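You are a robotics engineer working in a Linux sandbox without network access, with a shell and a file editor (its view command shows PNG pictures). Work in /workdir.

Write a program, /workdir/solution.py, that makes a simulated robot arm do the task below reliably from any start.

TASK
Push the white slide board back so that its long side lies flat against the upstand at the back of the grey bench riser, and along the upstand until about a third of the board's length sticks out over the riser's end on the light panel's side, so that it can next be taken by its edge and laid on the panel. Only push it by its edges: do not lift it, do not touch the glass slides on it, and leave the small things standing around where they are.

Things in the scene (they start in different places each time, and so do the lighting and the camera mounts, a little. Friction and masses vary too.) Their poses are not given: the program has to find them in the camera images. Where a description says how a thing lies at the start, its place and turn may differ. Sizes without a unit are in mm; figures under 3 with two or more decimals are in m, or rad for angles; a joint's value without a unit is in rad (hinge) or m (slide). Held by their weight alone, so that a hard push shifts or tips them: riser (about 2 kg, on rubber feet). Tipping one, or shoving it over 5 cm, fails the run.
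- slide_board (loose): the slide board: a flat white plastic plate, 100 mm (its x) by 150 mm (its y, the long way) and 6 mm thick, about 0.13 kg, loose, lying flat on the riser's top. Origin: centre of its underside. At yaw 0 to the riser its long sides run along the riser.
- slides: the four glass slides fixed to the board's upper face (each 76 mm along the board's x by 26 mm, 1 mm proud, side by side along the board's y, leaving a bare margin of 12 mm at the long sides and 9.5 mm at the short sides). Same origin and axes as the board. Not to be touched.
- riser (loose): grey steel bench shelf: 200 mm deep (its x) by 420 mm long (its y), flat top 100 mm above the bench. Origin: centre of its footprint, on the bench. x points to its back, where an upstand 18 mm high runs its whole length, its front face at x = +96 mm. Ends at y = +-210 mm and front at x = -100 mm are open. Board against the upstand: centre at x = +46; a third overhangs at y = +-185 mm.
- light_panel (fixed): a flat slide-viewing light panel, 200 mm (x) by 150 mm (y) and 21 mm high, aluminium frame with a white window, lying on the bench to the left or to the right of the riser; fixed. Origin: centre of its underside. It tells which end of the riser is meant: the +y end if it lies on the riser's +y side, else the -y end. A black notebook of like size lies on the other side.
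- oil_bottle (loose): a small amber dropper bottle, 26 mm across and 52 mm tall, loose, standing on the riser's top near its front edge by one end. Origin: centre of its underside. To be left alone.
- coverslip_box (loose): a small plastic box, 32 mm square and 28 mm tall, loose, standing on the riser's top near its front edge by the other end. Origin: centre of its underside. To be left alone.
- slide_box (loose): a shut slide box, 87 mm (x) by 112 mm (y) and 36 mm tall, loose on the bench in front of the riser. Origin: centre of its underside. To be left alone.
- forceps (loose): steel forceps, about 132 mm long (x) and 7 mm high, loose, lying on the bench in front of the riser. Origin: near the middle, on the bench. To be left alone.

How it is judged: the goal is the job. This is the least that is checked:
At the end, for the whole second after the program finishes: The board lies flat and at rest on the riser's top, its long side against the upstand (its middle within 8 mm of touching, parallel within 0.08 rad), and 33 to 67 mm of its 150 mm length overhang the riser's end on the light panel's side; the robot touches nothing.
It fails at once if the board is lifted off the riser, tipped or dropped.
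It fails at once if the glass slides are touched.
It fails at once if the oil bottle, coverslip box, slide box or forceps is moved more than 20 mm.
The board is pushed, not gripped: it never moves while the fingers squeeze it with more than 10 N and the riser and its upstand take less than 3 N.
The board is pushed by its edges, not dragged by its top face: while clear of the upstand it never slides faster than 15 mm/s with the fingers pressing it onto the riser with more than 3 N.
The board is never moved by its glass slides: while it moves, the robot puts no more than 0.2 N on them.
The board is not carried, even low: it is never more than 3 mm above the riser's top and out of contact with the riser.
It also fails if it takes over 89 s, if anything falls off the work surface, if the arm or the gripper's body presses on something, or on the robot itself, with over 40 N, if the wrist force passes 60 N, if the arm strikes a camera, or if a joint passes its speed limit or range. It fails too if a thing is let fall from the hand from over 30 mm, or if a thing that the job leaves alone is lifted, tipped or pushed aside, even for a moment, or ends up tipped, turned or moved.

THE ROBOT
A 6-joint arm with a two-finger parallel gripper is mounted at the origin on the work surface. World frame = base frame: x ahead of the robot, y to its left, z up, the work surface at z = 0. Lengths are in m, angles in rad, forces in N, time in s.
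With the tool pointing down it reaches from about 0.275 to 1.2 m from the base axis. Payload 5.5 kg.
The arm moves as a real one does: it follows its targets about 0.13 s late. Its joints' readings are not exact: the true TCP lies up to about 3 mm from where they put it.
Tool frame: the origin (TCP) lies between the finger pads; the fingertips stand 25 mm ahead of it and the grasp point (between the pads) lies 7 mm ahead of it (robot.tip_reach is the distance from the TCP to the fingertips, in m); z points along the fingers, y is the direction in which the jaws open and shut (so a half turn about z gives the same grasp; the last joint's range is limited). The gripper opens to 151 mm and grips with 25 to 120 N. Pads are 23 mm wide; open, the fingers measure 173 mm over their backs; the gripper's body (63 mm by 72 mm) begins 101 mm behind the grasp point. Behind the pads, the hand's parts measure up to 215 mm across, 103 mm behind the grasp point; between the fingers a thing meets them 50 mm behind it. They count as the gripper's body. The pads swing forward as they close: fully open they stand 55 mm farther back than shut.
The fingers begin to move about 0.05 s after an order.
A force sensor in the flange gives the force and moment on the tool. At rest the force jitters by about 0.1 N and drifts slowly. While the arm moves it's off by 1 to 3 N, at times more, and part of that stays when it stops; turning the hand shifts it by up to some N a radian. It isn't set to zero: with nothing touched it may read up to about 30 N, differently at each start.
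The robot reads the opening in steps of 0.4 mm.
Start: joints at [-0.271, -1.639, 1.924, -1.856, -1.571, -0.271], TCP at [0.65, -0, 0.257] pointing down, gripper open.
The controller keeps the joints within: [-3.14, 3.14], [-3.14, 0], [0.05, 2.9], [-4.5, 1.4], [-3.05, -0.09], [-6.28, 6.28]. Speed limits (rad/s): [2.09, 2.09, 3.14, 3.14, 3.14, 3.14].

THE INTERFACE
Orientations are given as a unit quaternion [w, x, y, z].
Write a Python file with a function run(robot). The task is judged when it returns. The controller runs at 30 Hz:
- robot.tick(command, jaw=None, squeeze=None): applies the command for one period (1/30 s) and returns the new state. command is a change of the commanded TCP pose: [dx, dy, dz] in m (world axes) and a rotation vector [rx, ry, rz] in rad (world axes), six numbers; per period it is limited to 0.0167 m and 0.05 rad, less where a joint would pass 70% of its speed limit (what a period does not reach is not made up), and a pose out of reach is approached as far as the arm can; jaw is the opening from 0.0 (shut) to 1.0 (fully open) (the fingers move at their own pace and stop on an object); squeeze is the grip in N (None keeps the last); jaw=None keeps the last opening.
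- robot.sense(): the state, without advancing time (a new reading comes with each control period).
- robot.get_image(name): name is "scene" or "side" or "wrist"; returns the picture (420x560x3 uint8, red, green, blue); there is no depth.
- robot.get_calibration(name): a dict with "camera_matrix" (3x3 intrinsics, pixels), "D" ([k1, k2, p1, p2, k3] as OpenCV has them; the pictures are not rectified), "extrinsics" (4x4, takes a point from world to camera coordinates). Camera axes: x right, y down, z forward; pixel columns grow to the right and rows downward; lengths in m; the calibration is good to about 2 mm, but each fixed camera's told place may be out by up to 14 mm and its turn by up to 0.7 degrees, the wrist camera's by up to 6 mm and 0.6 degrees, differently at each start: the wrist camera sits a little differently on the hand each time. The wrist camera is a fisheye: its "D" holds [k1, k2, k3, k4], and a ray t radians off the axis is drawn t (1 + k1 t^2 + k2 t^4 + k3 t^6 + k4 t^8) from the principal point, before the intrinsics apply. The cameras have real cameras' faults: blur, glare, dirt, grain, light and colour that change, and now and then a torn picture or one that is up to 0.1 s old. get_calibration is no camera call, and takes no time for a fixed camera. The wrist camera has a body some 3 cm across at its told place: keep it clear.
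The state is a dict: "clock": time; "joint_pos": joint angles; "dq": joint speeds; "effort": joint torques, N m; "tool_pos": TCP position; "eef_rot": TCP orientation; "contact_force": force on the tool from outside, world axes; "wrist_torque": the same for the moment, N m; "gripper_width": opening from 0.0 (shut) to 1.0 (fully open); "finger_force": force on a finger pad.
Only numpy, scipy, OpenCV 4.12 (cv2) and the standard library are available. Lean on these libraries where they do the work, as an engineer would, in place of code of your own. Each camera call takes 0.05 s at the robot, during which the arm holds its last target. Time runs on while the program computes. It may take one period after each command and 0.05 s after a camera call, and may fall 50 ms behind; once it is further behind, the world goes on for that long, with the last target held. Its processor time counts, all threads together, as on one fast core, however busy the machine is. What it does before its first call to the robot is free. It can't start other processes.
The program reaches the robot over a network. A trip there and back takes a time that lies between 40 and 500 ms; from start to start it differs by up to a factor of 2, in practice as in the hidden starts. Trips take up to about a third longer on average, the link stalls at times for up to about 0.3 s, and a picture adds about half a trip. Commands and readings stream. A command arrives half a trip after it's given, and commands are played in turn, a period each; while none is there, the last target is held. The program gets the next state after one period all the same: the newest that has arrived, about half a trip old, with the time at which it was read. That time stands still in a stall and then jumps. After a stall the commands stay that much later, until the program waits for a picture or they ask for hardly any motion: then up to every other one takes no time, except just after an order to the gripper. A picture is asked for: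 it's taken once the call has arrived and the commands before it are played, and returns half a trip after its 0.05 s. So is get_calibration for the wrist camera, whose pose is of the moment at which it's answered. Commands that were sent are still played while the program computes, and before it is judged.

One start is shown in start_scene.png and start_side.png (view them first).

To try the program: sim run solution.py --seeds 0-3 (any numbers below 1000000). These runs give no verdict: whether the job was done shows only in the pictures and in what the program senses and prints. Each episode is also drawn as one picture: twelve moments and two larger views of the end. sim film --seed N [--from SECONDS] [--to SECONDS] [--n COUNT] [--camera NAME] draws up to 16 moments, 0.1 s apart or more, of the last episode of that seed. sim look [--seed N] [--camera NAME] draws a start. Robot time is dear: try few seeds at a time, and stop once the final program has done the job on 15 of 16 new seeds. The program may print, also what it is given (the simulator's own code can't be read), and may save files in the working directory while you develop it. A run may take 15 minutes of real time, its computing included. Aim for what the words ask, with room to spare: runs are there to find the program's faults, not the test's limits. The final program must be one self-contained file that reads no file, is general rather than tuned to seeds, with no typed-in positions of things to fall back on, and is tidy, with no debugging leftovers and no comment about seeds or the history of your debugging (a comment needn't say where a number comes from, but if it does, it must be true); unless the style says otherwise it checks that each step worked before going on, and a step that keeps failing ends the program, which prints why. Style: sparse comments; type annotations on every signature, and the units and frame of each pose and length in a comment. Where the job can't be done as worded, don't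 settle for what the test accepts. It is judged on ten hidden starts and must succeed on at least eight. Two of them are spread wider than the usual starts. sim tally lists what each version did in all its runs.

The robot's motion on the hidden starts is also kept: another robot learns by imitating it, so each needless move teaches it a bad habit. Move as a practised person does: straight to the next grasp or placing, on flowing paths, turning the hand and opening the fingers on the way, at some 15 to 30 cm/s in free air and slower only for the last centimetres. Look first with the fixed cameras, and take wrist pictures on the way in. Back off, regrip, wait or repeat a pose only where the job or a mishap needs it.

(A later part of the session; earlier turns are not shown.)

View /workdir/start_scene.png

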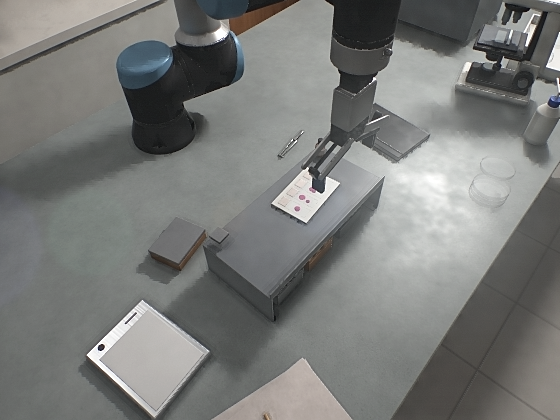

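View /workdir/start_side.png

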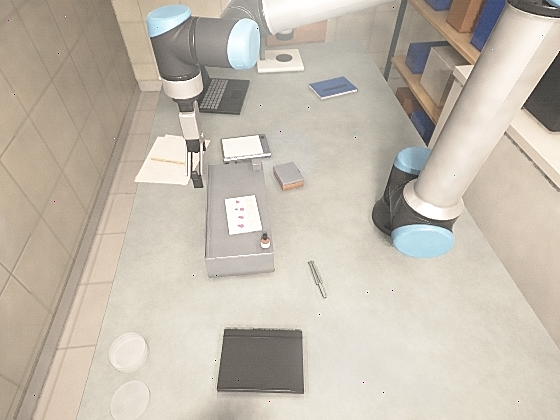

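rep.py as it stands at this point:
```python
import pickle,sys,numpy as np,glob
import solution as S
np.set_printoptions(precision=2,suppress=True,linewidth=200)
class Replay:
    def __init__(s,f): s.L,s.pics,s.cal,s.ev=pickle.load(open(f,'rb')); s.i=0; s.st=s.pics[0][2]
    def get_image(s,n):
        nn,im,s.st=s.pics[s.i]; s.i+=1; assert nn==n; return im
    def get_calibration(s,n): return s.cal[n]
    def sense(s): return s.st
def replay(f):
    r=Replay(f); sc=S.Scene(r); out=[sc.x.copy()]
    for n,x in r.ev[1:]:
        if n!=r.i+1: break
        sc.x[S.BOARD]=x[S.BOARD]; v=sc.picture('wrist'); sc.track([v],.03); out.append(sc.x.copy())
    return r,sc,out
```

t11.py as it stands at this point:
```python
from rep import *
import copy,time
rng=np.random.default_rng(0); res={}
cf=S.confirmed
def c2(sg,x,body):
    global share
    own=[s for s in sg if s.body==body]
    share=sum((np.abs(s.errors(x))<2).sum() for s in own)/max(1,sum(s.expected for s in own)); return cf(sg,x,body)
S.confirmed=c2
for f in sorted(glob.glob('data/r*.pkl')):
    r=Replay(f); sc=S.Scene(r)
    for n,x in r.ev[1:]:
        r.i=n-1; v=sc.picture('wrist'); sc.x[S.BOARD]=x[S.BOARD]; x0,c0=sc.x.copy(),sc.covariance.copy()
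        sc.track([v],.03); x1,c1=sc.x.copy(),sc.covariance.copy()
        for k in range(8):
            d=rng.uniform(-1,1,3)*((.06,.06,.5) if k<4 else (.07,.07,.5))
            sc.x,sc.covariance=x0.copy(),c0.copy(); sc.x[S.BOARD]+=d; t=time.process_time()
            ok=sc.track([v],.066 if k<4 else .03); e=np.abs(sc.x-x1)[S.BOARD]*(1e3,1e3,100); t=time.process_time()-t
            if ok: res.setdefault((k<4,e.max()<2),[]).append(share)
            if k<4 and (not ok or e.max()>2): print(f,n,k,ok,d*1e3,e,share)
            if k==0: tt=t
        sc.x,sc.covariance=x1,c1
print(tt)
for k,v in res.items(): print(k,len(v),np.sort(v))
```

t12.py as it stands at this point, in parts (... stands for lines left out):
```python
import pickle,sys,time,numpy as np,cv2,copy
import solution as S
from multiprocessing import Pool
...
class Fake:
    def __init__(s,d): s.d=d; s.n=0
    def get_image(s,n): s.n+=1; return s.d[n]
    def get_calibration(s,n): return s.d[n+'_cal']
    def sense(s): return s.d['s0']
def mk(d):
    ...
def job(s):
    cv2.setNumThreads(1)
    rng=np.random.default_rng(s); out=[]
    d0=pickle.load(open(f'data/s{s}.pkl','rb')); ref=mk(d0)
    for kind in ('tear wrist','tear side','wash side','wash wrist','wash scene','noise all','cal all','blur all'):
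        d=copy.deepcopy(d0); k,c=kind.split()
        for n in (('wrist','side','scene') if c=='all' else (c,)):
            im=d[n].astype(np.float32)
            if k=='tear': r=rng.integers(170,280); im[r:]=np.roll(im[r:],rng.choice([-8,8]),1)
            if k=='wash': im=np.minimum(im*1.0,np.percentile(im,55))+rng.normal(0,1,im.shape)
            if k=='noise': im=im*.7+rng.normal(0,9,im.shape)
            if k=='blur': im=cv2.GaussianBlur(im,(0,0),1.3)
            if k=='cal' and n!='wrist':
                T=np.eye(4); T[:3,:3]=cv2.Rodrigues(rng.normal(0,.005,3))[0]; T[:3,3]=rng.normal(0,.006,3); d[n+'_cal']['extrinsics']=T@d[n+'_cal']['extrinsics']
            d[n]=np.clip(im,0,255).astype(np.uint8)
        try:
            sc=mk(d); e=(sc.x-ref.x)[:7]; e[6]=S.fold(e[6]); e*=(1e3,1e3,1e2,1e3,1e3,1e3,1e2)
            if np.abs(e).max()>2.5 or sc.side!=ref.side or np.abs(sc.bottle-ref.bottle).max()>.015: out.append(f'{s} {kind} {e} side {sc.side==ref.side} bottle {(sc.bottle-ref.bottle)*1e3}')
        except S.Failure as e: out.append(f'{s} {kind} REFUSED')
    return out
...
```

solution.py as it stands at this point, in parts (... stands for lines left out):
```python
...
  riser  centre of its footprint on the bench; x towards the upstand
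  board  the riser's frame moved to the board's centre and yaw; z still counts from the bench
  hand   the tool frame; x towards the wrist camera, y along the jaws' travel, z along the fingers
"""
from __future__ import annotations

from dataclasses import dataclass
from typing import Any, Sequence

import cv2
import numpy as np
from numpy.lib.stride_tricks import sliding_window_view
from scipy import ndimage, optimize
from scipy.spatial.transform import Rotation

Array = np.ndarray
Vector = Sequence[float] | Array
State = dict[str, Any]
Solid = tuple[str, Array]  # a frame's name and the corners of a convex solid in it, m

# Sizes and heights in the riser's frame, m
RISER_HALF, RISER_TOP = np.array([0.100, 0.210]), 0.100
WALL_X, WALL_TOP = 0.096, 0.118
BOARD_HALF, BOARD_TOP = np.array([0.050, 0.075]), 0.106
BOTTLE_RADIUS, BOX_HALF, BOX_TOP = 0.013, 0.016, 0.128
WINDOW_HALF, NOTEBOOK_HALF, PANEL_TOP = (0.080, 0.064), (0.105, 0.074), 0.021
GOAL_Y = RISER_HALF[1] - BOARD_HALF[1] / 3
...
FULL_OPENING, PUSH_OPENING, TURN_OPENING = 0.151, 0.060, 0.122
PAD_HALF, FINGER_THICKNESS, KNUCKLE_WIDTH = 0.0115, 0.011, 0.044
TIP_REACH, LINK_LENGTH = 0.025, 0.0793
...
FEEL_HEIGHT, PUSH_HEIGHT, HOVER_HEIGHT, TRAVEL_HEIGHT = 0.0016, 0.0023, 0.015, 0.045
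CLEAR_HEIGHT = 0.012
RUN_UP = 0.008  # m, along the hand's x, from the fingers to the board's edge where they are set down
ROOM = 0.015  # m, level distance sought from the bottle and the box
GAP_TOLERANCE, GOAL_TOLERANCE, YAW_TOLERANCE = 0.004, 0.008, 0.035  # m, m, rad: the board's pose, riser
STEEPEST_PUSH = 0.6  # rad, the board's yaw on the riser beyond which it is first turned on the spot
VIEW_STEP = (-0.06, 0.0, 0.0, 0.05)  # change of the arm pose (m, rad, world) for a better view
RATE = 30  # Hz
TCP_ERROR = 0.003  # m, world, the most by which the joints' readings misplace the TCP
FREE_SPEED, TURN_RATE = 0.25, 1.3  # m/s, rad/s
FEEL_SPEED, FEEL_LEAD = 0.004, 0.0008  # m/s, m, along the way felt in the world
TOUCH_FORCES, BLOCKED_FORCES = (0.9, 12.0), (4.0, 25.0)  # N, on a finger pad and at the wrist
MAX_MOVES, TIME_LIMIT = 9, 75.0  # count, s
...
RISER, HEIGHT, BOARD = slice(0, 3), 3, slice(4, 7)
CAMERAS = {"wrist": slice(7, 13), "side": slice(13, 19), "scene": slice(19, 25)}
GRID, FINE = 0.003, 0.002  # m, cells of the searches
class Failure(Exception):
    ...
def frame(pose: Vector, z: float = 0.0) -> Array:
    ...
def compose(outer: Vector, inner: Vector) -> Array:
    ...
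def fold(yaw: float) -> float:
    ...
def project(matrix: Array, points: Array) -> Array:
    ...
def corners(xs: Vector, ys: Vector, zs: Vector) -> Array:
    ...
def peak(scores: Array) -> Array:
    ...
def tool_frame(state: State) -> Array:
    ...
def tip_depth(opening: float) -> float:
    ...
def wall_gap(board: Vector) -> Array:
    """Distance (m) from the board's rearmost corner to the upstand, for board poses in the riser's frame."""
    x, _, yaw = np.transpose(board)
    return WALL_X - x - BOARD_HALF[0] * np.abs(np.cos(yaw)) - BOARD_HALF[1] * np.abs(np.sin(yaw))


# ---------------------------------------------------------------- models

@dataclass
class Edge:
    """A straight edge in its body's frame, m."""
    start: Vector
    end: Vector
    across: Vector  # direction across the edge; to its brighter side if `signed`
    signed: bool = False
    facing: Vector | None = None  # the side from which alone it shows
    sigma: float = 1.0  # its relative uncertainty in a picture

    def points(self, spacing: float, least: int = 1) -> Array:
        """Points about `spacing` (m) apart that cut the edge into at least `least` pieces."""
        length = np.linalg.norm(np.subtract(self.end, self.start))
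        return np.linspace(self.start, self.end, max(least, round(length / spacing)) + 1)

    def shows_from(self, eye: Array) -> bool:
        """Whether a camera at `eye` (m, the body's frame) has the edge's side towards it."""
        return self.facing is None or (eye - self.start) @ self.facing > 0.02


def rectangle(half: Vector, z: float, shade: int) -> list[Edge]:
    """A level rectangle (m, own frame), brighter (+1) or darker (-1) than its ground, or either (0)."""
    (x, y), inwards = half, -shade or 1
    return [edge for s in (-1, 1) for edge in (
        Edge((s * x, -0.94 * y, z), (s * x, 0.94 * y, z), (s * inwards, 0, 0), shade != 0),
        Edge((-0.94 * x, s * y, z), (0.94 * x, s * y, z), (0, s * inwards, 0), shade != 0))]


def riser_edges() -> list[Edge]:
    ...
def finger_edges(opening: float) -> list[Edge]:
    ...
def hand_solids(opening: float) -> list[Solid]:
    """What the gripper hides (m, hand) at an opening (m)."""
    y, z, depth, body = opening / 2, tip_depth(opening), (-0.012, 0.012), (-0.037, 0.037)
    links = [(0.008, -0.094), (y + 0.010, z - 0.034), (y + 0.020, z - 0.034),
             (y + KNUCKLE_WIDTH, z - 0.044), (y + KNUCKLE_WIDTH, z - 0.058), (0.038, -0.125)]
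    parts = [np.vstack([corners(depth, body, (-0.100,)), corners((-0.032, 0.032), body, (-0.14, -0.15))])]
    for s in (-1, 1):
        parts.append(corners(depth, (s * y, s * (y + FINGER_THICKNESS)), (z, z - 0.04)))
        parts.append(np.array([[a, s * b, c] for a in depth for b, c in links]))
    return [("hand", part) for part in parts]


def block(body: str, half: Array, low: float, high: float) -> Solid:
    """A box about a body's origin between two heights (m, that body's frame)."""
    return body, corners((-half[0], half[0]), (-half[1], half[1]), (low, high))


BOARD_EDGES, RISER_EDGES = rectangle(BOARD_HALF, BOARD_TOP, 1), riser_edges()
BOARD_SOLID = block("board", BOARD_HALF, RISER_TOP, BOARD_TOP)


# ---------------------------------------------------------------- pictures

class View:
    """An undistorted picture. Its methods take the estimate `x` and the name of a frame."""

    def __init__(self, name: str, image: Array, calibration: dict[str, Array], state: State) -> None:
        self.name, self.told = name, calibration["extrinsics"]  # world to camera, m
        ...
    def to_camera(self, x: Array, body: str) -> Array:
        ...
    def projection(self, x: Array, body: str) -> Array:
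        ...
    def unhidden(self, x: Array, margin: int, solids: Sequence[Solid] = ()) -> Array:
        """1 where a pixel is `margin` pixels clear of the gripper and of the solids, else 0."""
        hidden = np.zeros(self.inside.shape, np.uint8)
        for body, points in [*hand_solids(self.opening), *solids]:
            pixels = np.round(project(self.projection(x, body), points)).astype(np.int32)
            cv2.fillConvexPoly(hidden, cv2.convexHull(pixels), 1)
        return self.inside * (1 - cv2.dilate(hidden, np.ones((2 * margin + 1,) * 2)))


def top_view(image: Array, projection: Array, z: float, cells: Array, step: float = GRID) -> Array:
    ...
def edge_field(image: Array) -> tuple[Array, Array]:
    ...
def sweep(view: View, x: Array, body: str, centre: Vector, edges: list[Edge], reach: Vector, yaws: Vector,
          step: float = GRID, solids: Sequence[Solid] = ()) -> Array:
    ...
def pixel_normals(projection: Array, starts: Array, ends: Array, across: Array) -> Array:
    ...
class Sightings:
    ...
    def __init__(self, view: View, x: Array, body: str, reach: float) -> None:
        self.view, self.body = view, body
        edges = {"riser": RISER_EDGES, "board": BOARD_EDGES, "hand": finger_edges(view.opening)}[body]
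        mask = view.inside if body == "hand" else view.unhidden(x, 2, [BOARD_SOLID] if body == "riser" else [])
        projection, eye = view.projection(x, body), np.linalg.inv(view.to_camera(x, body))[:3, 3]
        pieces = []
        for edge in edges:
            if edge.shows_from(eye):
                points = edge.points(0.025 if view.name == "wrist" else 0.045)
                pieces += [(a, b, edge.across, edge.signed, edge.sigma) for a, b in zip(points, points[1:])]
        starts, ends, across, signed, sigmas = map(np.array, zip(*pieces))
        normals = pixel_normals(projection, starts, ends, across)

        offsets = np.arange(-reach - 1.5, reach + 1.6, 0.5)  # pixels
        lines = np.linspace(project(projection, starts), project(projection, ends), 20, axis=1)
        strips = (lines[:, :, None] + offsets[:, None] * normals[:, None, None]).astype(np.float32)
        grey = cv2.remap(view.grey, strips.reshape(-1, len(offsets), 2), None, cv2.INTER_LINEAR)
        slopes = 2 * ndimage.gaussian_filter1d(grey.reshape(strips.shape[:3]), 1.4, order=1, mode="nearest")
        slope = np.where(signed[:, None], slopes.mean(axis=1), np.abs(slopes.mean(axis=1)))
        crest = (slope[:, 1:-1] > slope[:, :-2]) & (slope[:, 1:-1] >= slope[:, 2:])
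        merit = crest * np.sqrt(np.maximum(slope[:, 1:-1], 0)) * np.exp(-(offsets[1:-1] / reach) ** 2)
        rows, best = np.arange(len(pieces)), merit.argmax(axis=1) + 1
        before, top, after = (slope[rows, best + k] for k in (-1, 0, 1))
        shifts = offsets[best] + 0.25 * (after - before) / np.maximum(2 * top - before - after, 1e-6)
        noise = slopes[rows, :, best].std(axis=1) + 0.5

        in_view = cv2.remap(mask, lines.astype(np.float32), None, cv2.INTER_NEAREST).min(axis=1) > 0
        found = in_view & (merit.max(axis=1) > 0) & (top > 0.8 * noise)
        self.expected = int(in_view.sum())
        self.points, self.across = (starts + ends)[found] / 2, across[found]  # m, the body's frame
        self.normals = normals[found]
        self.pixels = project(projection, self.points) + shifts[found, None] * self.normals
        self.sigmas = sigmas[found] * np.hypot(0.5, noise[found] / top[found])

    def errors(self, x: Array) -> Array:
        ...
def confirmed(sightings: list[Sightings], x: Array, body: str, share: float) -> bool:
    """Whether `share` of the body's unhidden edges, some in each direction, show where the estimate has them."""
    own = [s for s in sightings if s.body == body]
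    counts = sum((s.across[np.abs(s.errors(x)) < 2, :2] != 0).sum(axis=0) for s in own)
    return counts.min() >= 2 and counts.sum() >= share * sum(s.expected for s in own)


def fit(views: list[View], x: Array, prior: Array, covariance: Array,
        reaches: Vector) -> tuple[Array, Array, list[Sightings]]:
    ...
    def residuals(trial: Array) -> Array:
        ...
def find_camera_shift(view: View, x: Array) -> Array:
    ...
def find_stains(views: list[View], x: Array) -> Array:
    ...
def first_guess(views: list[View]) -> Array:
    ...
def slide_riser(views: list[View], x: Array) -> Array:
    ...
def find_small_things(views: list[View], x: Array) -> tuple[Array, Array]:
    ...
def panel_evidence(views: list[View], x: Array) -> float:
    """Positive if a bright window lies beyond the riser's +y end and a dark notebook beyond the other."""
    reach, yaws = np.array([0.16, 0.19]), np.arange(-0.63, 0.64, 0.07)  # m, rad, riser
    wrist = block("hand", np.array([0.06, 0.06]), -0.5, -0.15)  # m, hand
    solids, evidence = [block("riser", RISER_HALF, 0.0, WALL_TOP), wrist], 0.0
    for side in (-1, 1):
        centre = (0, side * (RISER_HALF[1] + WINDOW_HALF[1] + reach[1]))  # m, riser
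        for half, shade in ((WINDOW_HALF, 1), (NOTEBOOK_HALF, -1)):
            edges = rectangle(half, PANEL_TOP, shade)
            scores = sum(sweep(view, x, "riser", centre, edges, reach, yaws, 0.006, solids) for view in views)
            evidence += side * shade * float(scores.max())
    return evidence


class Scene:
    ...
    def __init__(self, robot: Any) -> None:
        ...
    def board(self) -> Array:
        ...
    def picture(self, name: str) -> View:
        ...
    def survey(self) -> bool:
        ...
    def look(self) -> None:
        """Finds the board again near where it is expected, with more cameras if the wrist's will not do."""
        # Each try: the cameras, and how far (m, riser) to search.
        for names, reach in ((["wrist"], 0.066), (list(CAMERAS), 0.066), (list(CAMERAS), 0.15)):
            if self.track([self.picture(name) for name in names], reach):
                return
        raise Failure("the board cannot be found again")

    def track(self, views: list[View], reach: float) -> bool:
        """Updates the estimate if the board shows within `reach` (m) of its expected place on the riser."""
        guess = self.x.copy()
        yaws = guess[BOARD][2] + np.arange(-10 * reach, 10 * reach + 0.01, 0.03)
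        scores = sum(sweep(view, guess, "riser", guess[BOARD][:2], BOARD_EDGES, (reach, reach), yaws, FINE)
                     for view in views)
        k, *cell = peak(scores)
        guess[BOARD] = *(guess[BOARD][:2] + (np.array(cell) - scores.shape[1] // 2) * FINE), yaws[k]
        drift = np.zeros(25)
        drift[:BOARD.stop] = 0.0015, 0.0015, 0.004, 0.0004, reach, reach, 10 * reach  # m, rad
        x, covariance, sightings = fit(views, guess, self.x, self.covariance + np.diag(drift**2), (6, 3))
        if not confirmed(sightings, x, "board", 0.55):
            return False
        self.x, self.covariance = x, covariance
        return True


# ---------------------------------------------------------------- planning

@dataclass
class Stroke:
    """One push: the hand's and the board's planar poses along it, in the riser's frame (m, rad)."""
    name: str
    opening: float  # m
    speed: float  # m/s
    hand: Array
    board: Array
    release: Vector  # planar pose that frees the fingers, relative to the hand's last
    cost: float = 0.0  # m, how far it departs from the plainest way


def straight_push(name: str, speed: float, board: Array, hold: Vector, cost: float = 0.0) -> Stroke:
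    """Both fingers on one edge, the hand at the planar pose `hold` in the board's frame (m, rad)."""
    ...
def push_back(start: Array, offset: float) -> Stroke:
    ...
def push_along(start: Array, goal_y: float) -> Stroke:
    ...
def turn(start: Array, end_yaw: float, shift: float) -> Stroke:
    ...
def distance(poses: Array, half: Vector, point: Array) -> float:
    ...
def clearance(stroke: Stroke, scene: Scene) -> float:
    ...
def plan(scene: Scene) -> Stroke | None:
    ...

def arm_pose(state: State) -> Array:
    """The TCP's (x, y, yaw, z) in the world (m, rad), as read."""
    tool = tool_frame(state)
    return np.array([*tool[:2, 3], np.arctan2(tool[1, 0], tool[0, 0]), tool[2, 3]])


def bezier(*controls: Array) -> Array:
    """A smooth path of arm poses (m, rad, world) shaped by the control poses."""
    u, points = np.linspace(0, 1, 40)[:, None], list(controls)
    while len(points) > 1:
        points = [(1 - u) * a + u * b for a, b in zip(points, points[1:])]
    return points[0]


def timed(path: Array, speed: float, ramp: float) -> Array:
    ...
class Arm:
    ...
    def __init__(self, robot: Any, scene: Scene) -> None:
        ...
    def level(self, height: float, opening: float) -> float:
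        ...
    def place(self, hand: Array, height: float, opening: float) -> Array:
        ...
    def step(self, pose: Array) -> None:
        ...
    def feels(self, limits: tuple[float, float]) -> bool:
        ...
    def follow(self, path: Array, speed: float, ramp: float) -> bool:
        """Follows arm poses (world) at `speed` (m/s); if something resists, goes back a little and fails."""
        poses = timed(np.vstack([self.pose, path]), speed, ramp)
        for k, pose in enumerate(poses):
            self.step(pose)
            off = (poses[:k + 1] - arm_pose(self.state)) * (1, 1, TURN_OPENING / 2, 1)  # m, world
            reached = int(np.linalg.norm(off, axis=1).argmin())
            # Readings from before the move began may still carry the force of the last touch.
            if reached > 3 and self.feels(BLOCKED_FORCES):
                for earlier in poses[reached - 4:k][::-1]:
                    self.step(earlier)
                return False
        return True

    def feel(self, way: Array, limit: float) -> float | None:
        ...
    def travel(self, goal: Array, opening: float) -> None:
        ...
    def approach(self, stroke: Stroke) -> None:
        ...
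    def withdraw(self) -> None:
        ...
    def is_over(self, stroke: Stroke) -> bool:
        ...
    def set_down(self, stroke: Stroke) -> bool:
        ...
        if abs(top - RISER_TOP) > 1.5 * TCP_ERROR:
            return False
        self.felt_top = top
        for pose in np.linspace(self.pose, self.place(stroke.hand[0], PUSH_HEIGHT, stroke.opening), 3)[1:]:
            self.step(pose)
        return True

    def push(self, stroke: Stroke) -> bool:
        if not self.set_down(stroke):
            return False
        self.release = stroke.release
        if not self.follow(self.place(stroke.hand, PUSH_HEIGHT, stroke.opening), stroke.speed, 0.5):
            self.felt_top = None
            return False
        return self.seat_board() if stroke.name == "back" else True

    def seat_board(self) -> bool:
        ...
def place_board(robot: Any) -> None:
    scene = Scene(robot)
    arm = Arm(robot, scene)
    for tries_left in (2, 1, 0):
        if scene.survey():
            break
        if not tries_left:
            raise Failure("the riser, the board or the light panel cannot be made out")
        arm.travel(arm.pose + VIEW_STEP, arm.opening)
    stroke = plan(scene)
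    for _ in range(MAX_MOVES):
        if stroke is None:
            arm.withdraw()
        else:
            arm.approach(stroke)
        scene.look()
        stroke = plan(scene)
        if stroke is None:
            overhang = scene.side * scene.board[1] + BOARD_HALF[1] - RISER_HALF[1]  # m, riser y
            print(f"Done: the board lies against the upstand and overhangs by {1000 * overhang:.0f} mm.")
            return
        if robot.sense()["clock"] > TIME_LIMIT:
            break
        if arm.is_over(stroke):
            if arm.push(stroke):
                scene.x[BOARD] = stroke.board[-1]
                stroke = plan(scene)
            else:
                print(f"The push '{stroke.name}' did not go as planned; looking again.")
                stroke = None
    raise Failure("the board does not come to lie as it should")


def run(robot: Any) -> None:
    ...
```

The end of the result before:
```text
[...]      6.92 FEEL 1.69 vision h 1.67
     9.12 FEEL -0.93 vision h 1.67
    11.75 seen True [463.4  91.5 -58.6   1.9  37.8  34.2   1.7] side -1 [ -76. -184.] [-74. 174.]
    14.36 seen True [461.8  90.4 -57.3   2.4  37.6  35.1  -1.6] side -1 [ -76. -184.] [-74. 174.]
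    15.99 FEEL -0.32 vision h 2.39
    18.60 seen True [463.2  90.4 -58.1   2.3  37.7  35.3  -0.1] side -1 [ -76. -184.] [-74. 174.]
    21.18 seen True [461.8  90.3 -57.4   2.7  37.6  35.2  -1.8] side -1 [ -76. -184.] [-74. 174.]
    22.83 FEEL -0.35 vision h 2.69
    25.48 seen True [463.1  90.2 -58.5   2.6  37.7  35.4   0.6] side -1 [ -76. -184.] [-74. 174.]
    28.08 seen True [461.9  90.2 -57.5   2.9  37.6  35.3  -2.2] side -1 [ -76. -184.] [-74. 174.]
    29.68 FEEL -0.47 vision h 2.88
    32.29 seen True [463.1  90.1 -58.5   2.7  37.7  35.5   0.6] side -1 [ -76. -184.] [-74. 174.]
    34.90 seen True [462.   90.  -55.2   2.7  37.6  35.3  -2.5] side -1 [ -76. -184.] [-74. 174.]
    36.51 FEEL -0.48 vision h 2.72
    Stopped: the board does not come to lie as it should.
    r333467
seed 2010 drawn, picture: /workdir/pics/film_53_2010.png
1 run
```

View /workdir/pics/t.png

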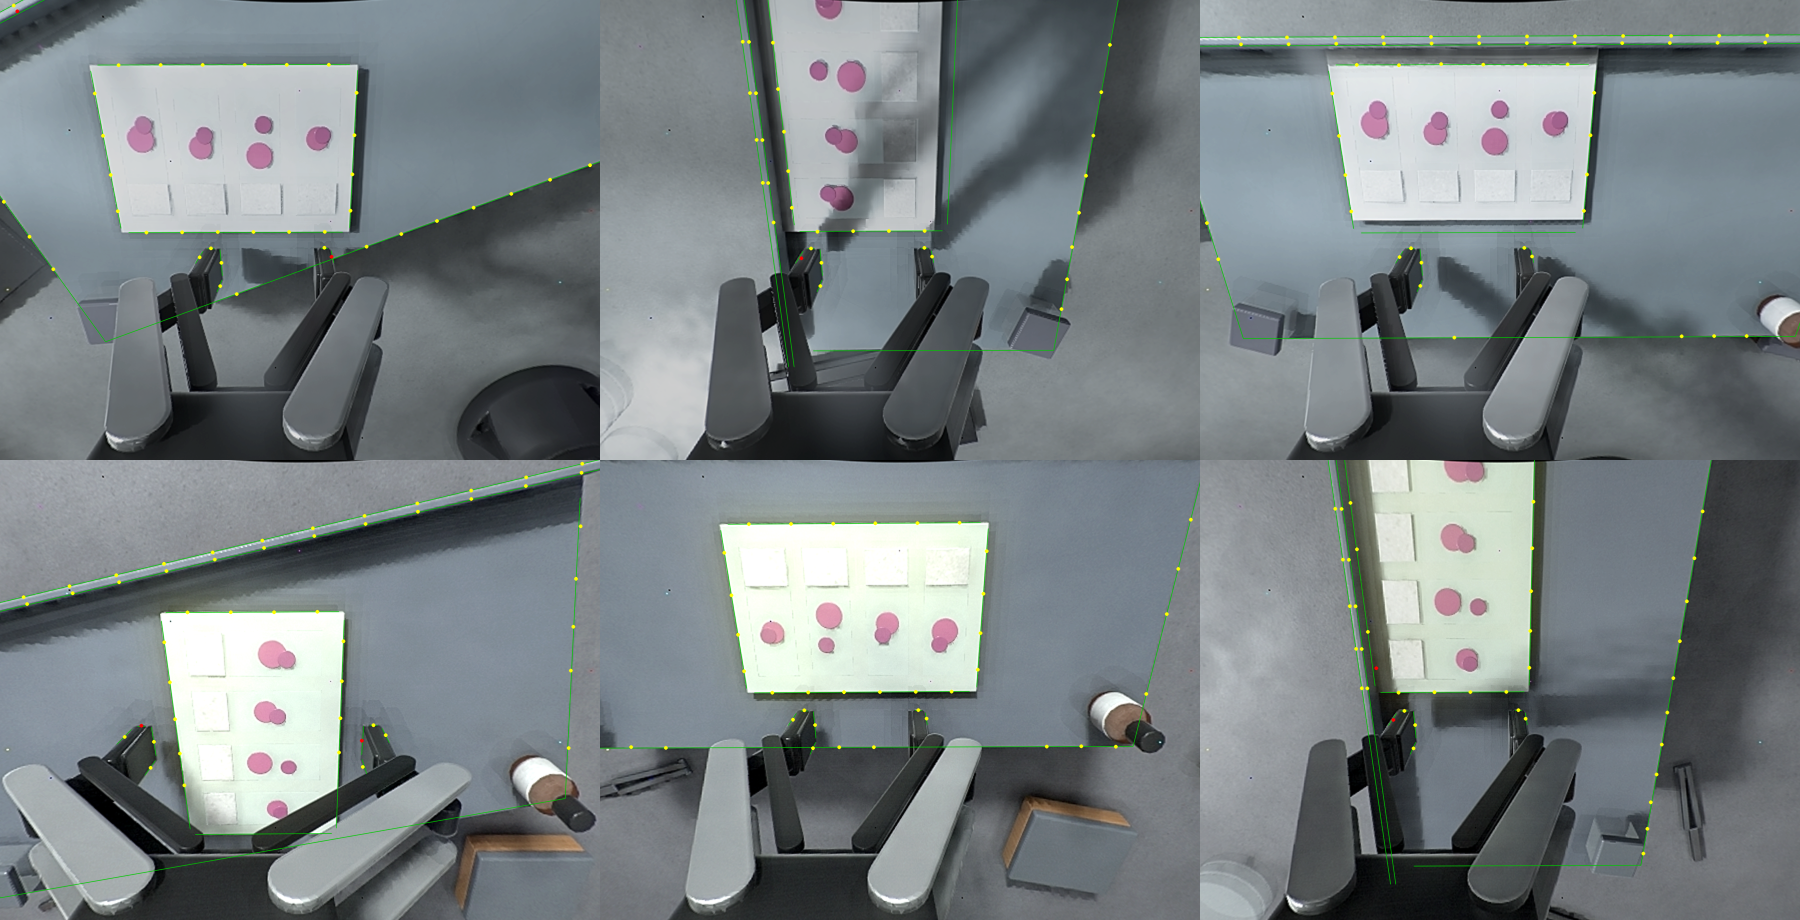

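```bash
cd /workdir; python3 - <<'E'
s=open('solution.py').read()
def R(a,b):
    global s
    assert s.count(a)==1,(s.count(a),a); s=s.replace(a,b)
R("""BOARD_SOLID = block("board", BOARD_HALF, RISER_TOP, BOARD_TOP)
""","""BOARD_SOLID = block("board", BOARD_HALF, RISER_TOP, BOARD_TOP)
# The strip (m, riser) where the upstand's shadow on the board could pass for the board's rear edge
WALL_SHADOW = "riser", corners((WALL_X - 0.025, RISER_HALF[0]), (-RISER_HALF[1], RISER_HALF[1]), (BOARD_TOP,))
""")
R("""[BOARD_SOLID] if body == "riser" else [])""","""[BOARD_SOLID if body == "riser" else WALL_SHADOW])""")
R("""        scores = sum(sweep(view, guess, "riser", guess[BOARD][:2], BOARD_EDGES, (reach, reach), yaws, FINE)
                     for view in views)""","""        scores = sum(sweep(view, guess, "riser", guess[BOARD][:2], BOARD_EDGES, (reach, reach), yaws, FINE,
                           [WALL_SHADOW]) for view in views)""")
R("    for _ in range(MAX_MOVES):\n","    for move in count(1):\n")
R("""        if robot.sense()["clock"] > TIME_LIMIT:
            break
""","""        if move == MAX_MOVES or robot.sense()["clock"] > TIME_LIMIT:
            raise Failure("the board does not come to lie as it should")
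""")
R("""                stroke = None
    raise Failure("the board does not come to lie as it should")
""","""                stroke = None
""")
R("from typing import","from itertools import count\nfrom typing import")
open('solution.py','w').write(s)
E
cat > t16.py <<'E'
from rep import *
from multiprocessing import Pool
import cv2
cf=S.confirmed
def c2(sg,x,body,sh):
    global share
    if body=='board':
        own=[s for s in sg if s.body==body]
        share='%d/%d'%(sum((np.abs(s.errors(x))<2).sum() for s in own),sum(s.expected for s in own))
    return cf(sg,x,body,sh)
S.confirmed=c2
def job(f):
    cv2.setNumThreads(1); rng=np.random.default_rng(0)
    r=Replay(f); sc=S.Scene(r); out=[f[5:12],str(sc.survey()),share]
    for n,x in r.ev[1:]:
        r.i=n-1; v=sc.picture('wrist'); sc.x[S.BOARD]=x[S.BOARD]; x0,c0=sc.x.copy(),sc.covariance.copy()
        ok=sc.track([v],.066); x1,c1=sc.x.copy(),sc.covariance.copy(); out.append('| %s %s x=%.1f d=%.1f'%('' if ok else 'NO',share,x1[4]*1e3,np.abs(x1-x)[4:6].max()*1e3))
        for k in range(3):
            sc.x,sc.covariance=x0.copy(),c0.copy(); sc.x[S.BOARD]+=rng.uniform(-1,1,3)*(.04,.04,.4)
            ok=sc.track([v],.066); e=np.abs(sc.x-x1)[S.BOARD]*(1e3,1e3,100)
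            if not ok or e.max()>1.5: out.append(f'BAD{ok}{e}')
        sc.x,sc.covariance=x1,c1
    return ' '.join(out)
if __name__=='__main__':
    for o in Pool(4).map(job,sorted(glob.glob('data/r*.pkl'))): print(o)
E
awk 'length>120{print FILENAME": "FNR}' solution.py; OMP_NUM_THREADS=1 timeout 200 python3 t16.py; OMP_NUM_THREADS=1 timeout 200 python3 t12.py | grep -v "tear wrist"
```

```text
r273482 True 27/27 | NO 8/8 x=-0.8 d=0.0 BADFalse[10.96 18.42 36.72] BADFalse[38.68 25.06 33.02] BADFalse[ 8.53 18.36  3.49] |  20/20 x=-1.6 d=0.1 |  7/7 x=46.6 d=0.3 |  6/6 x=46.6 d=0.2
r286484 True 30/32 |  13/13 x=-12.8 d=0.0 |  20/20 x=-14.6 d=0.0 |  7/7 x=47.0 d=0.1 |  7/7 x=47.0 d=0.0
r293842 True 35/37 |  20/20 x=-28.8 d=0.0 |  7/7 x=46.3 d=0.2 |  7/7 x=46.4 d=0.2
r304333 True 30/31 |  20/20 x=-4.9 d=0.0 |  7/7 x=46.0 d=0.1 |  7/7 x=45.9 d=0.1
r309332 True 25/25 |  20/20 x=-27.1 d=0.0 |  7/7 x=46.6 d=0.1 |  6/6 x=46.6 d=0.4
r312223 True 25/25 |  20/20 x=-13.4 d=0.2 |  7/7 x=47.1 d=0.2 |  7/7 x=47.0 d=0.1
r314595 True 22/23 |  20/20 x=-8.7 d=0.0 |  7/7 x=46.5 d=0.2 |  7/7 x=46.5 d=0.2
r316102 True 37/37 |  20/20 x=3.7 d=0.0 |  7/7 x=46.4 d=0.2 |  6/6 x=46.0 d=0.0 BADFalse[30.07 13.68 11.9 ]
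r319421 True 26/26 |  20/20 x=-15.2 d=0.0 |  7/7 x=46.1 d=0.2 |  7/7 x=46.3 d=0.2
r321279 True 39/39 |  13/13 x=-10.9 d=0.0 |  20/20 x=-12.5 d=0.0 |  7/7 x=46.6 d=1.4 |  6/6 x=46.5 d=0.5
r328972 True 18/19 |  20/20 x=-7.4 d=0.0 |  7/7 x=45.7 d=0.2 |  7/7 x=46.5 d=0.2 BADFalse[ 9.03  9.41 39.69]
r330235 True 28/28 |  10/10 x=-6.4 d=0.1 |  20/20 x=-6.0 d=0.0 |  7/7 x=46.1 d=0.1 BADTrue[34.18  0.07  0.24] BADTrue[34.18  0.09  0.3 ] |  6/6 x=45.8 d=0.1
r332016 True 23/23 |  18/18 x=-6.7 d=0.0 |  7/7 x=46.1 d=0.1 BADTrue[8.49 0.15 0.  ] |  7/7 x=45.9 d=0.1
r333467 True 19/19 |  20/20 x=-8.7 d=0.0 |  7/7 x=45.9 d=8.1 BADFalse[26.69 25.33 39.52] BADFalse[34.06 29.12  3.57] |  12/12 x=46.4 d=8.8 |  7/7 x=45.9 d=8.2 |  10/10 x=46.4 d=8.9 |  7/7 x=46.0 d=8.2 BADFalse[41.52 26.58 23.1 ] BADFalse[29.09 30.09 35.19] |  10/10 x=46.5 d=8.9 |  7/7 x=46.0 d=8.3 BADFalse[32.34 35.33 10.62] |  11/11 x=46.5 d=8.9
r336874 True 35/37 |  13/13 x=-2.7 d=0.0 |  11/11 x=-4.2 d=0.0 |  20/20 x=-4.7 d=0.0 |  7/7 x=46.5 d=0.1 |  7/7 x=46.1 d=0.2
r340772 True 25/25 |  15/15 x=23.6 d=0.0 |  7/7 x=46.3 d=0.3 |  7/7 x=46.4 d=0.3
r343968 True 38/38 |  20/20 x=-3.3 d=0.0 |  8/8 x=45.8 d=0.1 |  7/7 x=46.5 d=0.2 BADFalse[30.25 13.66 11.89]
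1 noise all [-1.5 -0.6 -0.1 -4.9 -0.9  2.4 -0.2] side True bottle [-2.  2.]
3 wash scene [-9.5 -2.5  0.1 -1.2  7.7  2.7  0. ] side True bottle [ 0. -4.]
7 tear side REFUSED
7 wash side REFUSED
8 tear side [-0.1  0.5 -0.1  0.4 -0.  -0.2  0. ] side True bottle [ 28. -10.]
16 wash wrist [ 3.9 -0.5 -0.1 -0.2 -0.7  0.1 -0.2] side True bottle [ 0. -2.]
```

```bash
cd /workdir; python3 - <<'E'
s=open('solution.py').read()
def R(a,b):
    global s
    assert s.count(a)==1,(s.count(a),a); s=s.replace(a,b)
R("Solid = tuple[str, Array]  # a frame's name and the corners of a convex solid in it, m\n","")
R("def rectangle(",'''@dataclass
class Solid:
    """Something convex that hides, or casts doubt on, what lies behind it in a picture."""
    body: str  # the name of its frame
    points: Array  # its corners, m
    cover: float = 1.0


def rectangle(''')
R('return [("hand", part) for part in parts]','return [Solid("hand", part) for part in parts]')
R("return body, corners((-half[0], half[0]), (-half[1], half[1]), (low, high))","return Solid(body, corners((-half[0], half[0]), (-half[1], half[1]), (low, high)))")
R('''WALL_SHADOW = "riser", corners((WALL_X - 0.025, RISER_HALF[0]), (-RISER_HALF[1], RISER_HALF[1]), (BOARD_TOP,))''','''WALL_SHADOW = Solid("riser", corners((WALL_X - 0.025, WALL_X), (-RISER_HALF[1], RISER_HALF[1]), (BOARD_TOP,)), 0.65)''')
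R('''        """1 where a pixel is `margin` pixels clear of the gripper and of the solids, else 0."""
        hidden = np.zeros(self.inside.shape, np.uint8)
        for body, points in [*hand_solids(self.opening), *solids]:
            pixels = np.round(project(self.projection(x, body), points)).astype(np.int32)
            cv2.fillConvexPoly(hidden, cv2.convexHull(pixels), 1)
''','''        """Each pixel's weight: 1 where it is `margin` pixels clear of the gripper and of the solids."""
        hidden = np.zeros_like(self.inside)
        for solid in [*solids, *hand_solids(self.opening)]:
            pixels = np.round(project(self.projection(x, solid.body), solid.points)).astype(np.int32)
            cv2.fillConvexPoly(hidden, cv2.convexHull(pixels), solid.cover)
''')
R('''        in_view = cv2.remap(mask, lines.astype(np.float32), None, cv2.INTER_NEAREST).min(axis=1) > 0
        found = in_view & (merit.max(axis=1) > 0) & (top > 0.8 * noise)
        self.expected = int(in_view.sum())
''','''        weights = cv2.remap(mask, lines.astype(np.float32), None, cv2.INTER_NEAREST).min(axis=1)
        found = (weights > 0) & (merit.max(axis=1) > 0) & (top > 0.8 * noise)
        self.expected, self.weights = float(weights.sum()), weights[found]
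''')
R("noise[found] / top[found])","noise[found] / top[found]) / self.weights")
R('''    counts = sum((s.across[np.abs(s.errors(x)) < 2, :2] != 0).sum(axis=0) for s in own)
    return counts.min() >= 2 and counts.sum() >= share * sum(s.expected for s in own)
''','''    agree = np.concatenate([np.abs(s.errors(x)) < 2 for s in own])
    across, weights = np.vstack([s.across for s in own])[agree], np.concatenate([s.weights for s in own])[agree]
    return np.count_nonzero(across[:, :2], axis=0).min() >= 2 and weights.sum() >= share * sum(s.expected for s in own)
''')
open('solution.py','w').write(s)
t=open('t16.py').read()
t=t.replace("share='%d/%d'%(sum((np.abs(s.errors(x))<2).sum() for s in own)","share='%.1f/%.1f'%(sum(s.weights[np.abs(s.errors(x))<2].sum() for s in own)").replace("range(3)","range(5)")
open('t16.py','w').write(t)
E
awk 'length>120{print FILENAME": "FNR}' solution.py; OMP_NUM_THREADS=1 timeout 300 python3 t16.py; OMP_NUM_THREADS=1 timeout 200 python3 t12.py | grep -v "tear wrist"
```

```text
r273482 True 30.5/30.5 |  9.4/9.4 x=-0.7 d=0.0 |  20.0/20.0 x=-1.7 d=0.1 |  9.5/9.5 x=46.7 d=0.2 |  8.5/8.5 x=46.7 d=0.1
r286484 True 30.0/32.0 |  13.0/13.0 x=-12.8 d=0.0 |  20.0/20.0 x=-14.6 d=0.0 |  9.5/9.5 x=47.0 d=0.0 |  9.5/9.5 x=47.0 d=0.0
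r293842 True 35.0/37.0 |  20.0/20.0 x=-28.8 d=0.0 |  9.5/9.5 x=46.2 d=0.2 |  9.5/9.5 x=46.3 d=0.1
r304333 True 30.0/31.0 |  20.0/20.0 x=-4.9 d=0.0 |  9.5/9.5 x=46.0 d=0.1 |  9.5/9.5 x=45.9 d=0.1
r309332 True 25.0/25.0 |  20.0/20.0 x=-27.1 d=0.0 |  9.5/9.5 x=46.6 d=0.1 |  7.7/8.1 x=46.7 d=0.3
r312223 True 25.0/25.0 |  20.0/20.0 x=-13.4 d=0.2 |  9.5/9.5 x=47.0 d=0.1 |  9.1/9.1 x=46.9 d=0.1
r314595 True 24.4/24.4 |  20.0/20.0 x=-8.7 d=0.0 |  8.4/9.5 x=46.4 d=0.1 |  8.4/9.5 x=46.3 d=0.1
r316102 True 37.0/37.0 |  20.0/20.0 x=3.7 d=0.0 |  9.5/9.5 x=46.5 d=0.1 |  8.5/8.5 x=46.0 d=0.0
r319421 True 26.0/26.0 |  20.0/20.0 x=-15.2 d=0.0 |  9.5/9.5 x=46.1 d=0.1 |  9.1/9.1 x=46.2 d=0.1
r321279 True 39.0/39.0 |  13.0/13.0 x=-10.9 d=0.0 |  20.0/20.0 x=-12.5 d=0.0 |  9.1/9.5 x=46.3 d=1.2 |  9.1/9.1 x=46.3 d=0.3
r328972 True 18.0/19.0 |  20.0/20.0 x=-7.4 d=0.0 |  9.5/9.5 x=45.7 d=0.1 |  9.1/9.1 x=46.4 d=0.2
r330235 True 31.1/31.1 |  11.0/11.1 x=-6.3 d=0.0 |  20.0/20.0 x=-6.0 d=0.0 |  9.1/9.5 x=46.1 d=0.0 |  7.4/8.5 x=45.8 d=0.0
r332016 True 24.8/24.8 |  18.7/18.7 x=-6.7 d=0.0 |  9.5/9.5 x=46.1 d=0.1 |  9.5/9.5 x=45.9 d=0.1
r333467 True 19.4/19.4 |  20.0/20.0 x=-8.7 d=0.0 |  8.8/9.5 x=45.8 d=8.0 BADFalse[33.93 29.14  3.56] BADFalse[24.01  6.1  37.5 ] BADFalse[38.04 13.74 12.01] |  14.5/14.8 x=46.5 d=8.8 |  8.8/9.5 x=45.8 d=8.1 BADFalse[41.36 26.74 23.09] BADFalse[28.94 30.25 35.2 ] |  13.5/13.5 x=46.5 d=8.9 |  8.4/9.5 x=45.8 d=8.1 |  13.5/13.5 x=46.5 d=9.0 |  8.8/9.5 x=45.9 d=8.2 BADFalse[44.94 18.63  9.31] BADFalse[45.91 17.61 38.56] BADFalse[42.89 27.37 34.51] |  14.2/14.2 x=46.5 d=9.0
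r336874 True 35.0/37.0 |  13.0/13.0 x=-2.7 d=0.0 |  11.7/11.7 x=-4.2 d=0.0 |  20.0/20.0 x=-4.7 d=0.0 |  9.5/9.5 x=46.5 d=0.1 |  9.5/9.5 x=46.1 d=0.1
r340772 True 29.9/29.9 |  16.8/16.8 x=23.6 d=0.0 |  9.5/9.5 x=46.1 d=0.2 |  9.5/9.5 x=46.3 d=0.2
r343968 True 38.0/38.0 |  20.0/20.0 x=-3.3 d=0.0 |  9.8/10.1 x=45.6 d=0.3 BADFalse[25.7  28.73  3.35] BADTrue[91.28  5.75  0.12] |  8.8/9.5 x=46.4 d=0.2
1 noise all [-1.5 -0.6 -0.1 -4.9 -0.9  2.4 -0.2] side True bottle [-2.  2.]
3 wash scene [-9.5 -2.5  0.1 -1.2  7.7  2.7  0. ] side True bottle [ 0. -4.]
7 tear side REFUSED
7 wash side REFUSED
8 tear side [-0.1  0.5 -0.1  0.4 -0.  -0.2  0. ] side True bottle [ 28. -10.]
16 wash wrist [ 3.9 -0.5 -0.1 -0.2 -0.7  0.1 -0.2] side True bottle [ 0. -2.]
```

```bash
cd /workdir; cat > t17.py <<'E'
from rep import *
from multiprocessing import Pool
import cv2
def job(f):
    cv2.setNumThreads(1)
    r=Replay(f); sc=S.Scene(r); sc.survey(); out=[f[5:12]]
    for n,x in r.ev[1:5]:
        r.i=n-1; v=sc.picture('wrist'); sc.x[S.BOARD]=x[S.BOARD]; sc.track([v],.066); x=sc.x
        s=S.sweep(v,x,'riser',x[4:6],S.BOARD_EDGES,(.1,.1),x[6]+np.arange(-.66,.67,.03),.002,[S.WALL_SHADOW]).max(0)
        d=np.hypot(*np.mgrid[-50:51,-50:51])*2; t=s[d<3].max()
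        out.append('| %.1f near %.2f far %.2f'%(t,s[(d>6)&(d<20)].max()/t,s[d>=20].max()/t))
    return ' '.join(out)
if __name__=='__main__':
    for o in Pool(4).map(job,sorted(glob.glob('data/r*.pkl'))): print(o)
E
OMP_NUM_THREADS=1 timeout 300 python3 t17.py
```

```text
r273482 | 9.2 near 0.72 far 0.77 | 18.3 near 0.50 far 0.53 | 8.2 near 0.70 far 0.86 | 8.5 near 0.65 far 0.82
r286484 | 12.6 near 0.63 far 0.70 | 18.1 near 0.45 far 0.46 | 8.6 near 0.67 far 0.89 | 8.8 near 0.64 far 0.80
r293842 | 18.2 near 0.46 far 0.52 | 8.5 near 0.69 far 0.69 | 8.7 near 0.59 far 0.92
r304333 | 15.2 near 0.51 far 0.51 | 7.3 near 0.70 far 0.89 | 7.9 near 0.68 far 0.81
r309332 | 18.6 near 0.48 far 0.44 | 7.4 near 0.56 far 0.81 | 7.1 near 0.55 far 0.74
r312223 | 18.6 near 0.46 far 0.52 | 8.7 near 0.69 far 0.80 | 8.3 near 0.72 far 0.94
r314595 | 17.7 near 0.51 far 0.53 | 7.8 near 0.63 far 0.66 | 8.2 near 0.63 far 0.82
r316102 | 18.1 near 0.46 far 0.49 | 7.4 near 0.62 far 0.90 | 7.9 near 0.70 far 0.99
r319421 | 17.8 near 0.53 far 0.50 | 8.5 near 0.74 far 0.89 | 8.2 near 0.66 far 0.89
r321279 | 12.6 near 0.59 far 0.61 | 17.8 near 0.42 far 0.44 | 8.0 near 0.59 far 0.70 | 8.0 near 0.60 far 0.74
r328972 | 18.2 near 0.52 far 0.48 | 8.5 near 0.82 far 0.82 | 8.4 near 0.63 far 0.85
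r330235 | 11.3 near 0.73 far 0.73 | 18.1 near 0.56 far 0.49 | 7.1 near 0.81 far 0.92 | 7.4 near 0.67 far 0.82
r332016 | 16.5 near 0.54 far 0.52 | 7.9 near 0.86 far 0.78 | 9.0 near 0.68 far 0.94
r333467 | 18.3 near 0.52 far 0.49 | 5.8 near 0.62 far 1.24 | 10.0 near 0.75 far 0.71 | 5.8 near 0.66 far 0.97
r336874 | 12.4 near 0.60 far 0.65 | 10.8 near 0.59 far 0.73 | 18.2 near 0.48 far 0.53 | 8.0 near 0.76 far 0.89
r340772 | 16.0 near 0.50 far 0.43 | 8.4 near 0.77 far 0.71 | 8.7 near 0.62 far 0.78
r343968 | 18.7 near 0.50 far 0.46 | 7.2 near 0.69 far 0.88 | 7.4 near 0.57 far 0.96
```

```bash
cd /workdir; python3 - <<'E'
s=open('solution.py').read()
def R(a,b):
    global s
    assert s.count(a)==1,(s.count(a),a); s=s.replace(a,b)
R("""        # Each try: the cameras, and how far (m, riser) to search.
        for names, reach in ((["wrist"], 0.066), (list(CAMERAS), 0.066), (list(CAMERAS), 0.15)):
            if self.track([self.picture(name) for name in names], reach):""","""        # Each try: the cameras, how far (m, riser) to search, and the share of edges that must agree.
        for names, reach, share in ((["wrist"], 0.018, 0.75), (CAMERAS, 0.06, 0.55), (CAMERAS, 0.12, 0.55)):
            if self.track([self.picture(name) for name in names], reach, share):""")
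R("views: list[View], reach: float) -> bool:","views: list[View], reach: float, share: float) -> bool:")
R('confirmed(sightings, x, "board", 0.55)','confirmed(sightings, x, "board", share)')
R("""    wrist = block("hand", np.array([0.06, 0.06]), -0.5, -0.15)  # m, hand
    solids, evidence = [block("riser", RISER_HALF, 0.0, WALL_TOP), wrist], 0.0
""","""    solids, evidence = [block("riser", RISER_HALF, 0.0, WALL_TOP)], 0.0
""")
R("# The strip (m, riser)","""WRIST_SOLID = block("hand", np.array([0.05, 0.05]), -0.5, -0.15)  # m, hand
# The strip (m, riser)""")
R("""        for solid in [*solids, *hand_solids(self.opening)]:""","""        arm = hand_solids(self.opening) + ([] if self.name == "wrist" else [WRIST_SOLID])
        for solid in [*solids, *arm]:""")
R("clear of the gripper and of the solids","clear of the hand and of the solids")
R("""            off = (poses[:k + 1] - arm_pose(self.state)) * (1, 1, TURN_OPENING / 2, 1)  # m, world
            reached = int(np.linalg.norm(off, axis=1).argmin())
""","""            reached = nearest(poses[:k + 1], arm_pose(self.state))
""")
R("def bezier(",'''def nearest(poses: Array, pose: Array) -> int:
    """Index of the arm pose (m, rad, world) that has the fingers closest to where `pose` has them."""
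    return int(np.linalg.norm((poses - pose) * (1, 1, TURN_OPENING / 2, 1), axis=1).argmin())


def bezier(''')
R("""        self.release = stroke.release
        if not self.follow(self.place(stroke.hand, PUSH_HEIGHT, stroke.opening), stroke.speed, 0.5):
""","""        path = self.place(stroke.hand, PUSH_HEIGHT, stroke.opening)
        unhindered = self.follow(path, stroke.speed, 0.5)
        self.release = stroke.release
        self.scene.x[BOARD] = stroke.board[nearest(path[1:], self.pose)]
        if not unhindered:
""")
R("""                scene.x[BOARD] = stroke.board[-1]
""","")
R("""    def push(self, stroke: Stroke) -> bool:
""","""    def push(self, stroke: Stroke) -> bool:
        \"\"\"Makes the stroke and notes where the board is then expected; false if it did not go as planned.\"\"\"
""")
open('solution.py','w').write(s)
t=open('t16.py').read()
t=t.replace("track([v],.066)","track([v],.018,.75)").replace("(.04,.04,.4)","(.014,.014,.14)").replace("r.ev[1:]","r.ev[1:5]")
open('t16.py','w').write(t)
E
awk 'length>120{print FILENAME": "FNR}' solution.py; OMP_NUM_THREADS=1 timeout 300 python3 t16.py; OMP_NUM_THREADS=1 timeout 200 python3 t12.py | grep -v "tear wrist"
cat > force.py <<'E'

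_s0=Scene.survey; _k=[0]
def _s1(self):
    r=_s0(self); _k[0]+=1; return r and _k[0]>1
Scene.survey=_s1
_t0=Scene.track
Scene.track=lambda self,v,reach,share: len(v)>1 and _t0(self,v,reach,share)
_c0=confirmed
def confirmed(sg,x,body,sh):
    print('      ',body,' '.join('%.1f/%.1f'%(s.weights[np.abs(s.errors(x))<2].sum(),s.expected) for s in sg if s.body==body)); return _c0(sg,x,body,sh)
_f0=Arm.feels; _b=[0]
def _f1(self,lim):
    if lim is BLOCKED_FORCES and abs(self.pose[2])>1 and self.state['finger_force']>.05:
        _b[0]+=1
        if _b[0]==15: return True
    return _f0(self,lim)
Arm.feels=_f1
E
cat solution.py tail.py > dev.py; cat dev.py force.py > devf.py; sim run dev.py --seeds 2010 | grep -v -E "travel|follow";  sim run devf.py --seeds 2000 | grep -v -E "travel"
```

```text
r273482 True 30.5/30.5 |  9.4/9.4 x=-0.7 d=0.0 |  20.0/20.0 x=-1.7 d=0.1 |  9.5/9.5 x=46.7 d=0.2 |  8.5/8.5 x=46.7 d=0.1
r286484 True 30.0/32.0 |  13.0/13.0 x=-12.8 d=0.0 |  20.0/20.0 x=-14.6 d=0.0 |  9.5/9.5 x=47.0 d=0.0 |  9.5/9.5 x=47.0 d=0.0
r293842 True 35.0/37.0 |  20.0/20.0 x=-28.8 d=0.0 |  9.5/9.5 x=46.2 d=0.2 |  9.5/9.5 x=46.3 d=0.1
r304333 True 30.0/31.0 |  20.0/20.0 x=-4.9 d=0.0 |  9.5/9.5 x=46.0 d=0.1 |  9.5/9.5 x=45.9 d=0.1
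r309332 True 25.0/25.0 |  20.0/20.0 x=-27.1 d=0.0 |  9.5/9.5 x=46.6 d=0.1 |  7.7/8.1 x=46.7 d=0.3
r312223 True 25.0/25.0 |  20.0/20.0 x=-13.4 d=0.2 |  9.5/9.5 x=47.0 d=0.1 |  9.1/9.1 x=46.9 d=0.1
r314595 True 24.4/24.4 |  20.0/20.0 x=-8.7 d=0.0 |  8.4/9.5 x=46.4 d=0.1 |  8.4/9.5 x=46.3 d=0.1
r316102 True 37.0/37.0 |  20.0/20.0 x=3.7 d=0.0 |  9.5/9.5 x=46.5 d=0.1 |  8.5/8.5 x=46.0 d=0.0
r319421 True 26.0/26.0 |  20.0/20.0 x=-15.2 d=0.0 |  9.5/9.5 x=46.1 d=0.1 |  9.1/9.1 x=46.2 d=0.1
r321279 True 39.0/39.0 |  13.0/13.0 x=-10.9 d=0.0 |  20.0/20.0 x=-12.5 d=0.0 |  9.1/9.5 x=46.3 d=1.2 |  9.1/9.1 x=46.3 d=0.3
r328972 True 18.0/19.0 |  20.0/20.0 x=-7.4 d=0.0 |  9.5/9.5 x=45.7 d=0.1 |  9.1/9.1 x=46.4 d=0.2
r330235 True 31.1/31.1 |  11.0/11.1 x=-6.3 d=0.0 |  20.0/20.0 x=-6.0 d=0.0 |  9.1/9.5 x=46.1 d=0.0 |  7.4/8.5 x=45.8 d=0.0
r332016 True 24.8/24.8 |  18.7/18.7 x=-6.7 d=0.0 |  9.5/9.5 x=46.1 d=0.1 |  9.5/9.5 x=45.9 d=0.1
r333467 True 19.4/19.4 |  20.0/20.0 x=-8.7 d=0.0 |  8.8/9.5 x=45.8 d=8.0 BADFalse[5.48 5.28 4.45] |  14.5/14.8 x=46.5 d=8.8 |  8.8/9.5 x=45.8 d=8.1 BADFalse[19.73  9.44  8.16]
r336874 True 35.0/37.0 |  13.0/13.0 x=-2.7 d=0.0 |  11.7/11.7 x=-4.2 d=0.0 |  20.0/20.0 x=-4.7 d=0.0 |  9.5/9.5 x=46.5 d=0.1
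r340772 True 29.9/29.9 |  16.8/16.8 x=23.6 d=0.0 |  9.5/9.5 x=46.1 d=0.2 |  9.5/9.5 x=46.3 d=0.2
r343968 True 38.0/38.0 |  20.0/20.0 x=-3.3 d=0.0 |  9.8/10.1 x=45.6 d=0.3 |  8.8/9.5 x=46.4 d=0.2
1 noise all [-1.5 -0.6 -0.1 -4.9 -0.9  2.4 -0.2] side True bottle [-2.  2.]
3 wash scene [-9.5 -2.5  0.1 -1.2  7.7  2.7  0. ] side True bottle [ 0. -4.]
7 tear side REFUSED
7 wash side REFUSED
8 tear side [-0.1  0.5 -0.1  0.4 -0.  -0.2  0. ] side True bottle [ 28. -10.]
16 wash wrist [ 3.9 -0.5 -0.1 -0.2 -0.7  0.1 -0.2] side True bottle [ 0. -2.]
seed 2010: ran (17.23 s, 0.51 s of it while the program computed)
  peaks (forces smoothed over 0.04 s; joint_speed as a share of its limit): {'wrist_N': 18.81, 'joint_speed': 0.43}
  printed:
     2.06 seen True [ 462.1   88.9  -55.8    1.6   -8.    59.  -383.6] side -1 [ -76. -184.] [-74. 174.]
     4.67 seen True [ 462.    91.6  -57.1    1.9   -8.7   58.3 -382.9] side -1 [ -76. -184.] [-74. 174.]
     6.67 FEEL 1.91 vision h 1.90
     8.89 FEEL -0.92 vision h 1.90
    11.47 seen True [463.3  91.6 -58.8   1.8  45.8  34.1  -0.6] side -1 [ -76. -184.] [-74. 174.]
    15.79 seen True [ 462.8   89.5  -61.     1.7   45.7 -182.3   -1.2] side -1 [ -76. -184.] [-74. 174.]
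    Done: the board lies against the upstand and overhangs by 47 mm.
    r333467
seed 2010 drawn, picture: /workdir/pics/film_54_2010.png
1 run
seed 2000: ran (32.27 s, 1.77 s of it while the program computed)
  peaks (forces smoothed over 0.04 s; joint_speed as a share of its limit): {'wrist_N': 14.33, 'joint_speed': 0.4}
  printed:
           riser 43.0/43.0 34.0/39.0 31.0/36.0
           board 4.1/4.1 7.4/7.4 5.4/6.8
     2.08 seen True [478.  -85.2   4.2   2.2  17.6  -8.9 -25.6] side 1 [-68. 172.] [ -70. -182.]
           riser 56.0/60.0 36.0/39.0 33.0/40.0
           board 15.0/15.1 7.4/7.4 5.4/6.8
     5.10 seen True [476.8 -84.4   4.4   2.5  17.9  -9.2 -25.6] side 1 [-68. 174.] [ -70. -182.]
           board 20.0/20.0 4.4/4.4 6.4/6.8
     8.83 seen True [476.7 -84.5   5.6   2.2  17.4  -8.8 -25.4] side 1 [-68. 174.] [ -70. -182.]
     9.40 follow True F [-0.2 -0.4  0.6] ff 0.0
    10.86 FEEL 2.11 vision h 2.16
    11.93 follow True F [-1.2  0.2 -0.3] ff 0.2
    12.37 FEEL -0.0 vision h 2.16
           board 9.5/9.5 6.8/6.8 1.7/3.1
    16.51 seen True [476.8 -84.1   3.5   2.3  46.4 -11.6   1.7] side 1 [-68. 174.] [ -70. -182.]
    17.05 follow True F [ 0.6 -0.5 -0.3] ff 0.0
    18.76 follow False F [ 1.1  2.  -1. ] ff 0.3
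    The push 'along' did not go as planned; looking again.
           board 5.4/5.4 6.8/6.8 1.4/4.8
    21.60 seen True [476.9 -84.1   3.6   2.4  46.2  84.9   0.9] side 1 [-68. 174.] [ -70. -182.]
           board 9.5/9.5 6.8/6.8 0.7/3.1
    24.52 seen True [477.1 -84.1   3.5   2.5  46.3  85.    1.6] side 1 [-68. 174.] [ -70. -182.]
    25.08 follow True F [-0.9 -0.1  1.1] ff 0.0
    26.52 FEEL 2.06 vision h 2.45
    27.98 follow True F [-1.7 -1.6 -1. ] ff 0.2
           board 9.1/9.1 7.4/7.4 3.1/3.1
    30.83 seen True [477.3 -84.3   3.4   2.4  46.2 185.5   1.8] side 1 [-68. 174.] [ -70. -182.]
    Done: the board lies against the upstand and overhangs by 51 mm.
    r327902
seed 2000 drawn, picture: /workdir/pics/film_55_2000.png
1 run
```

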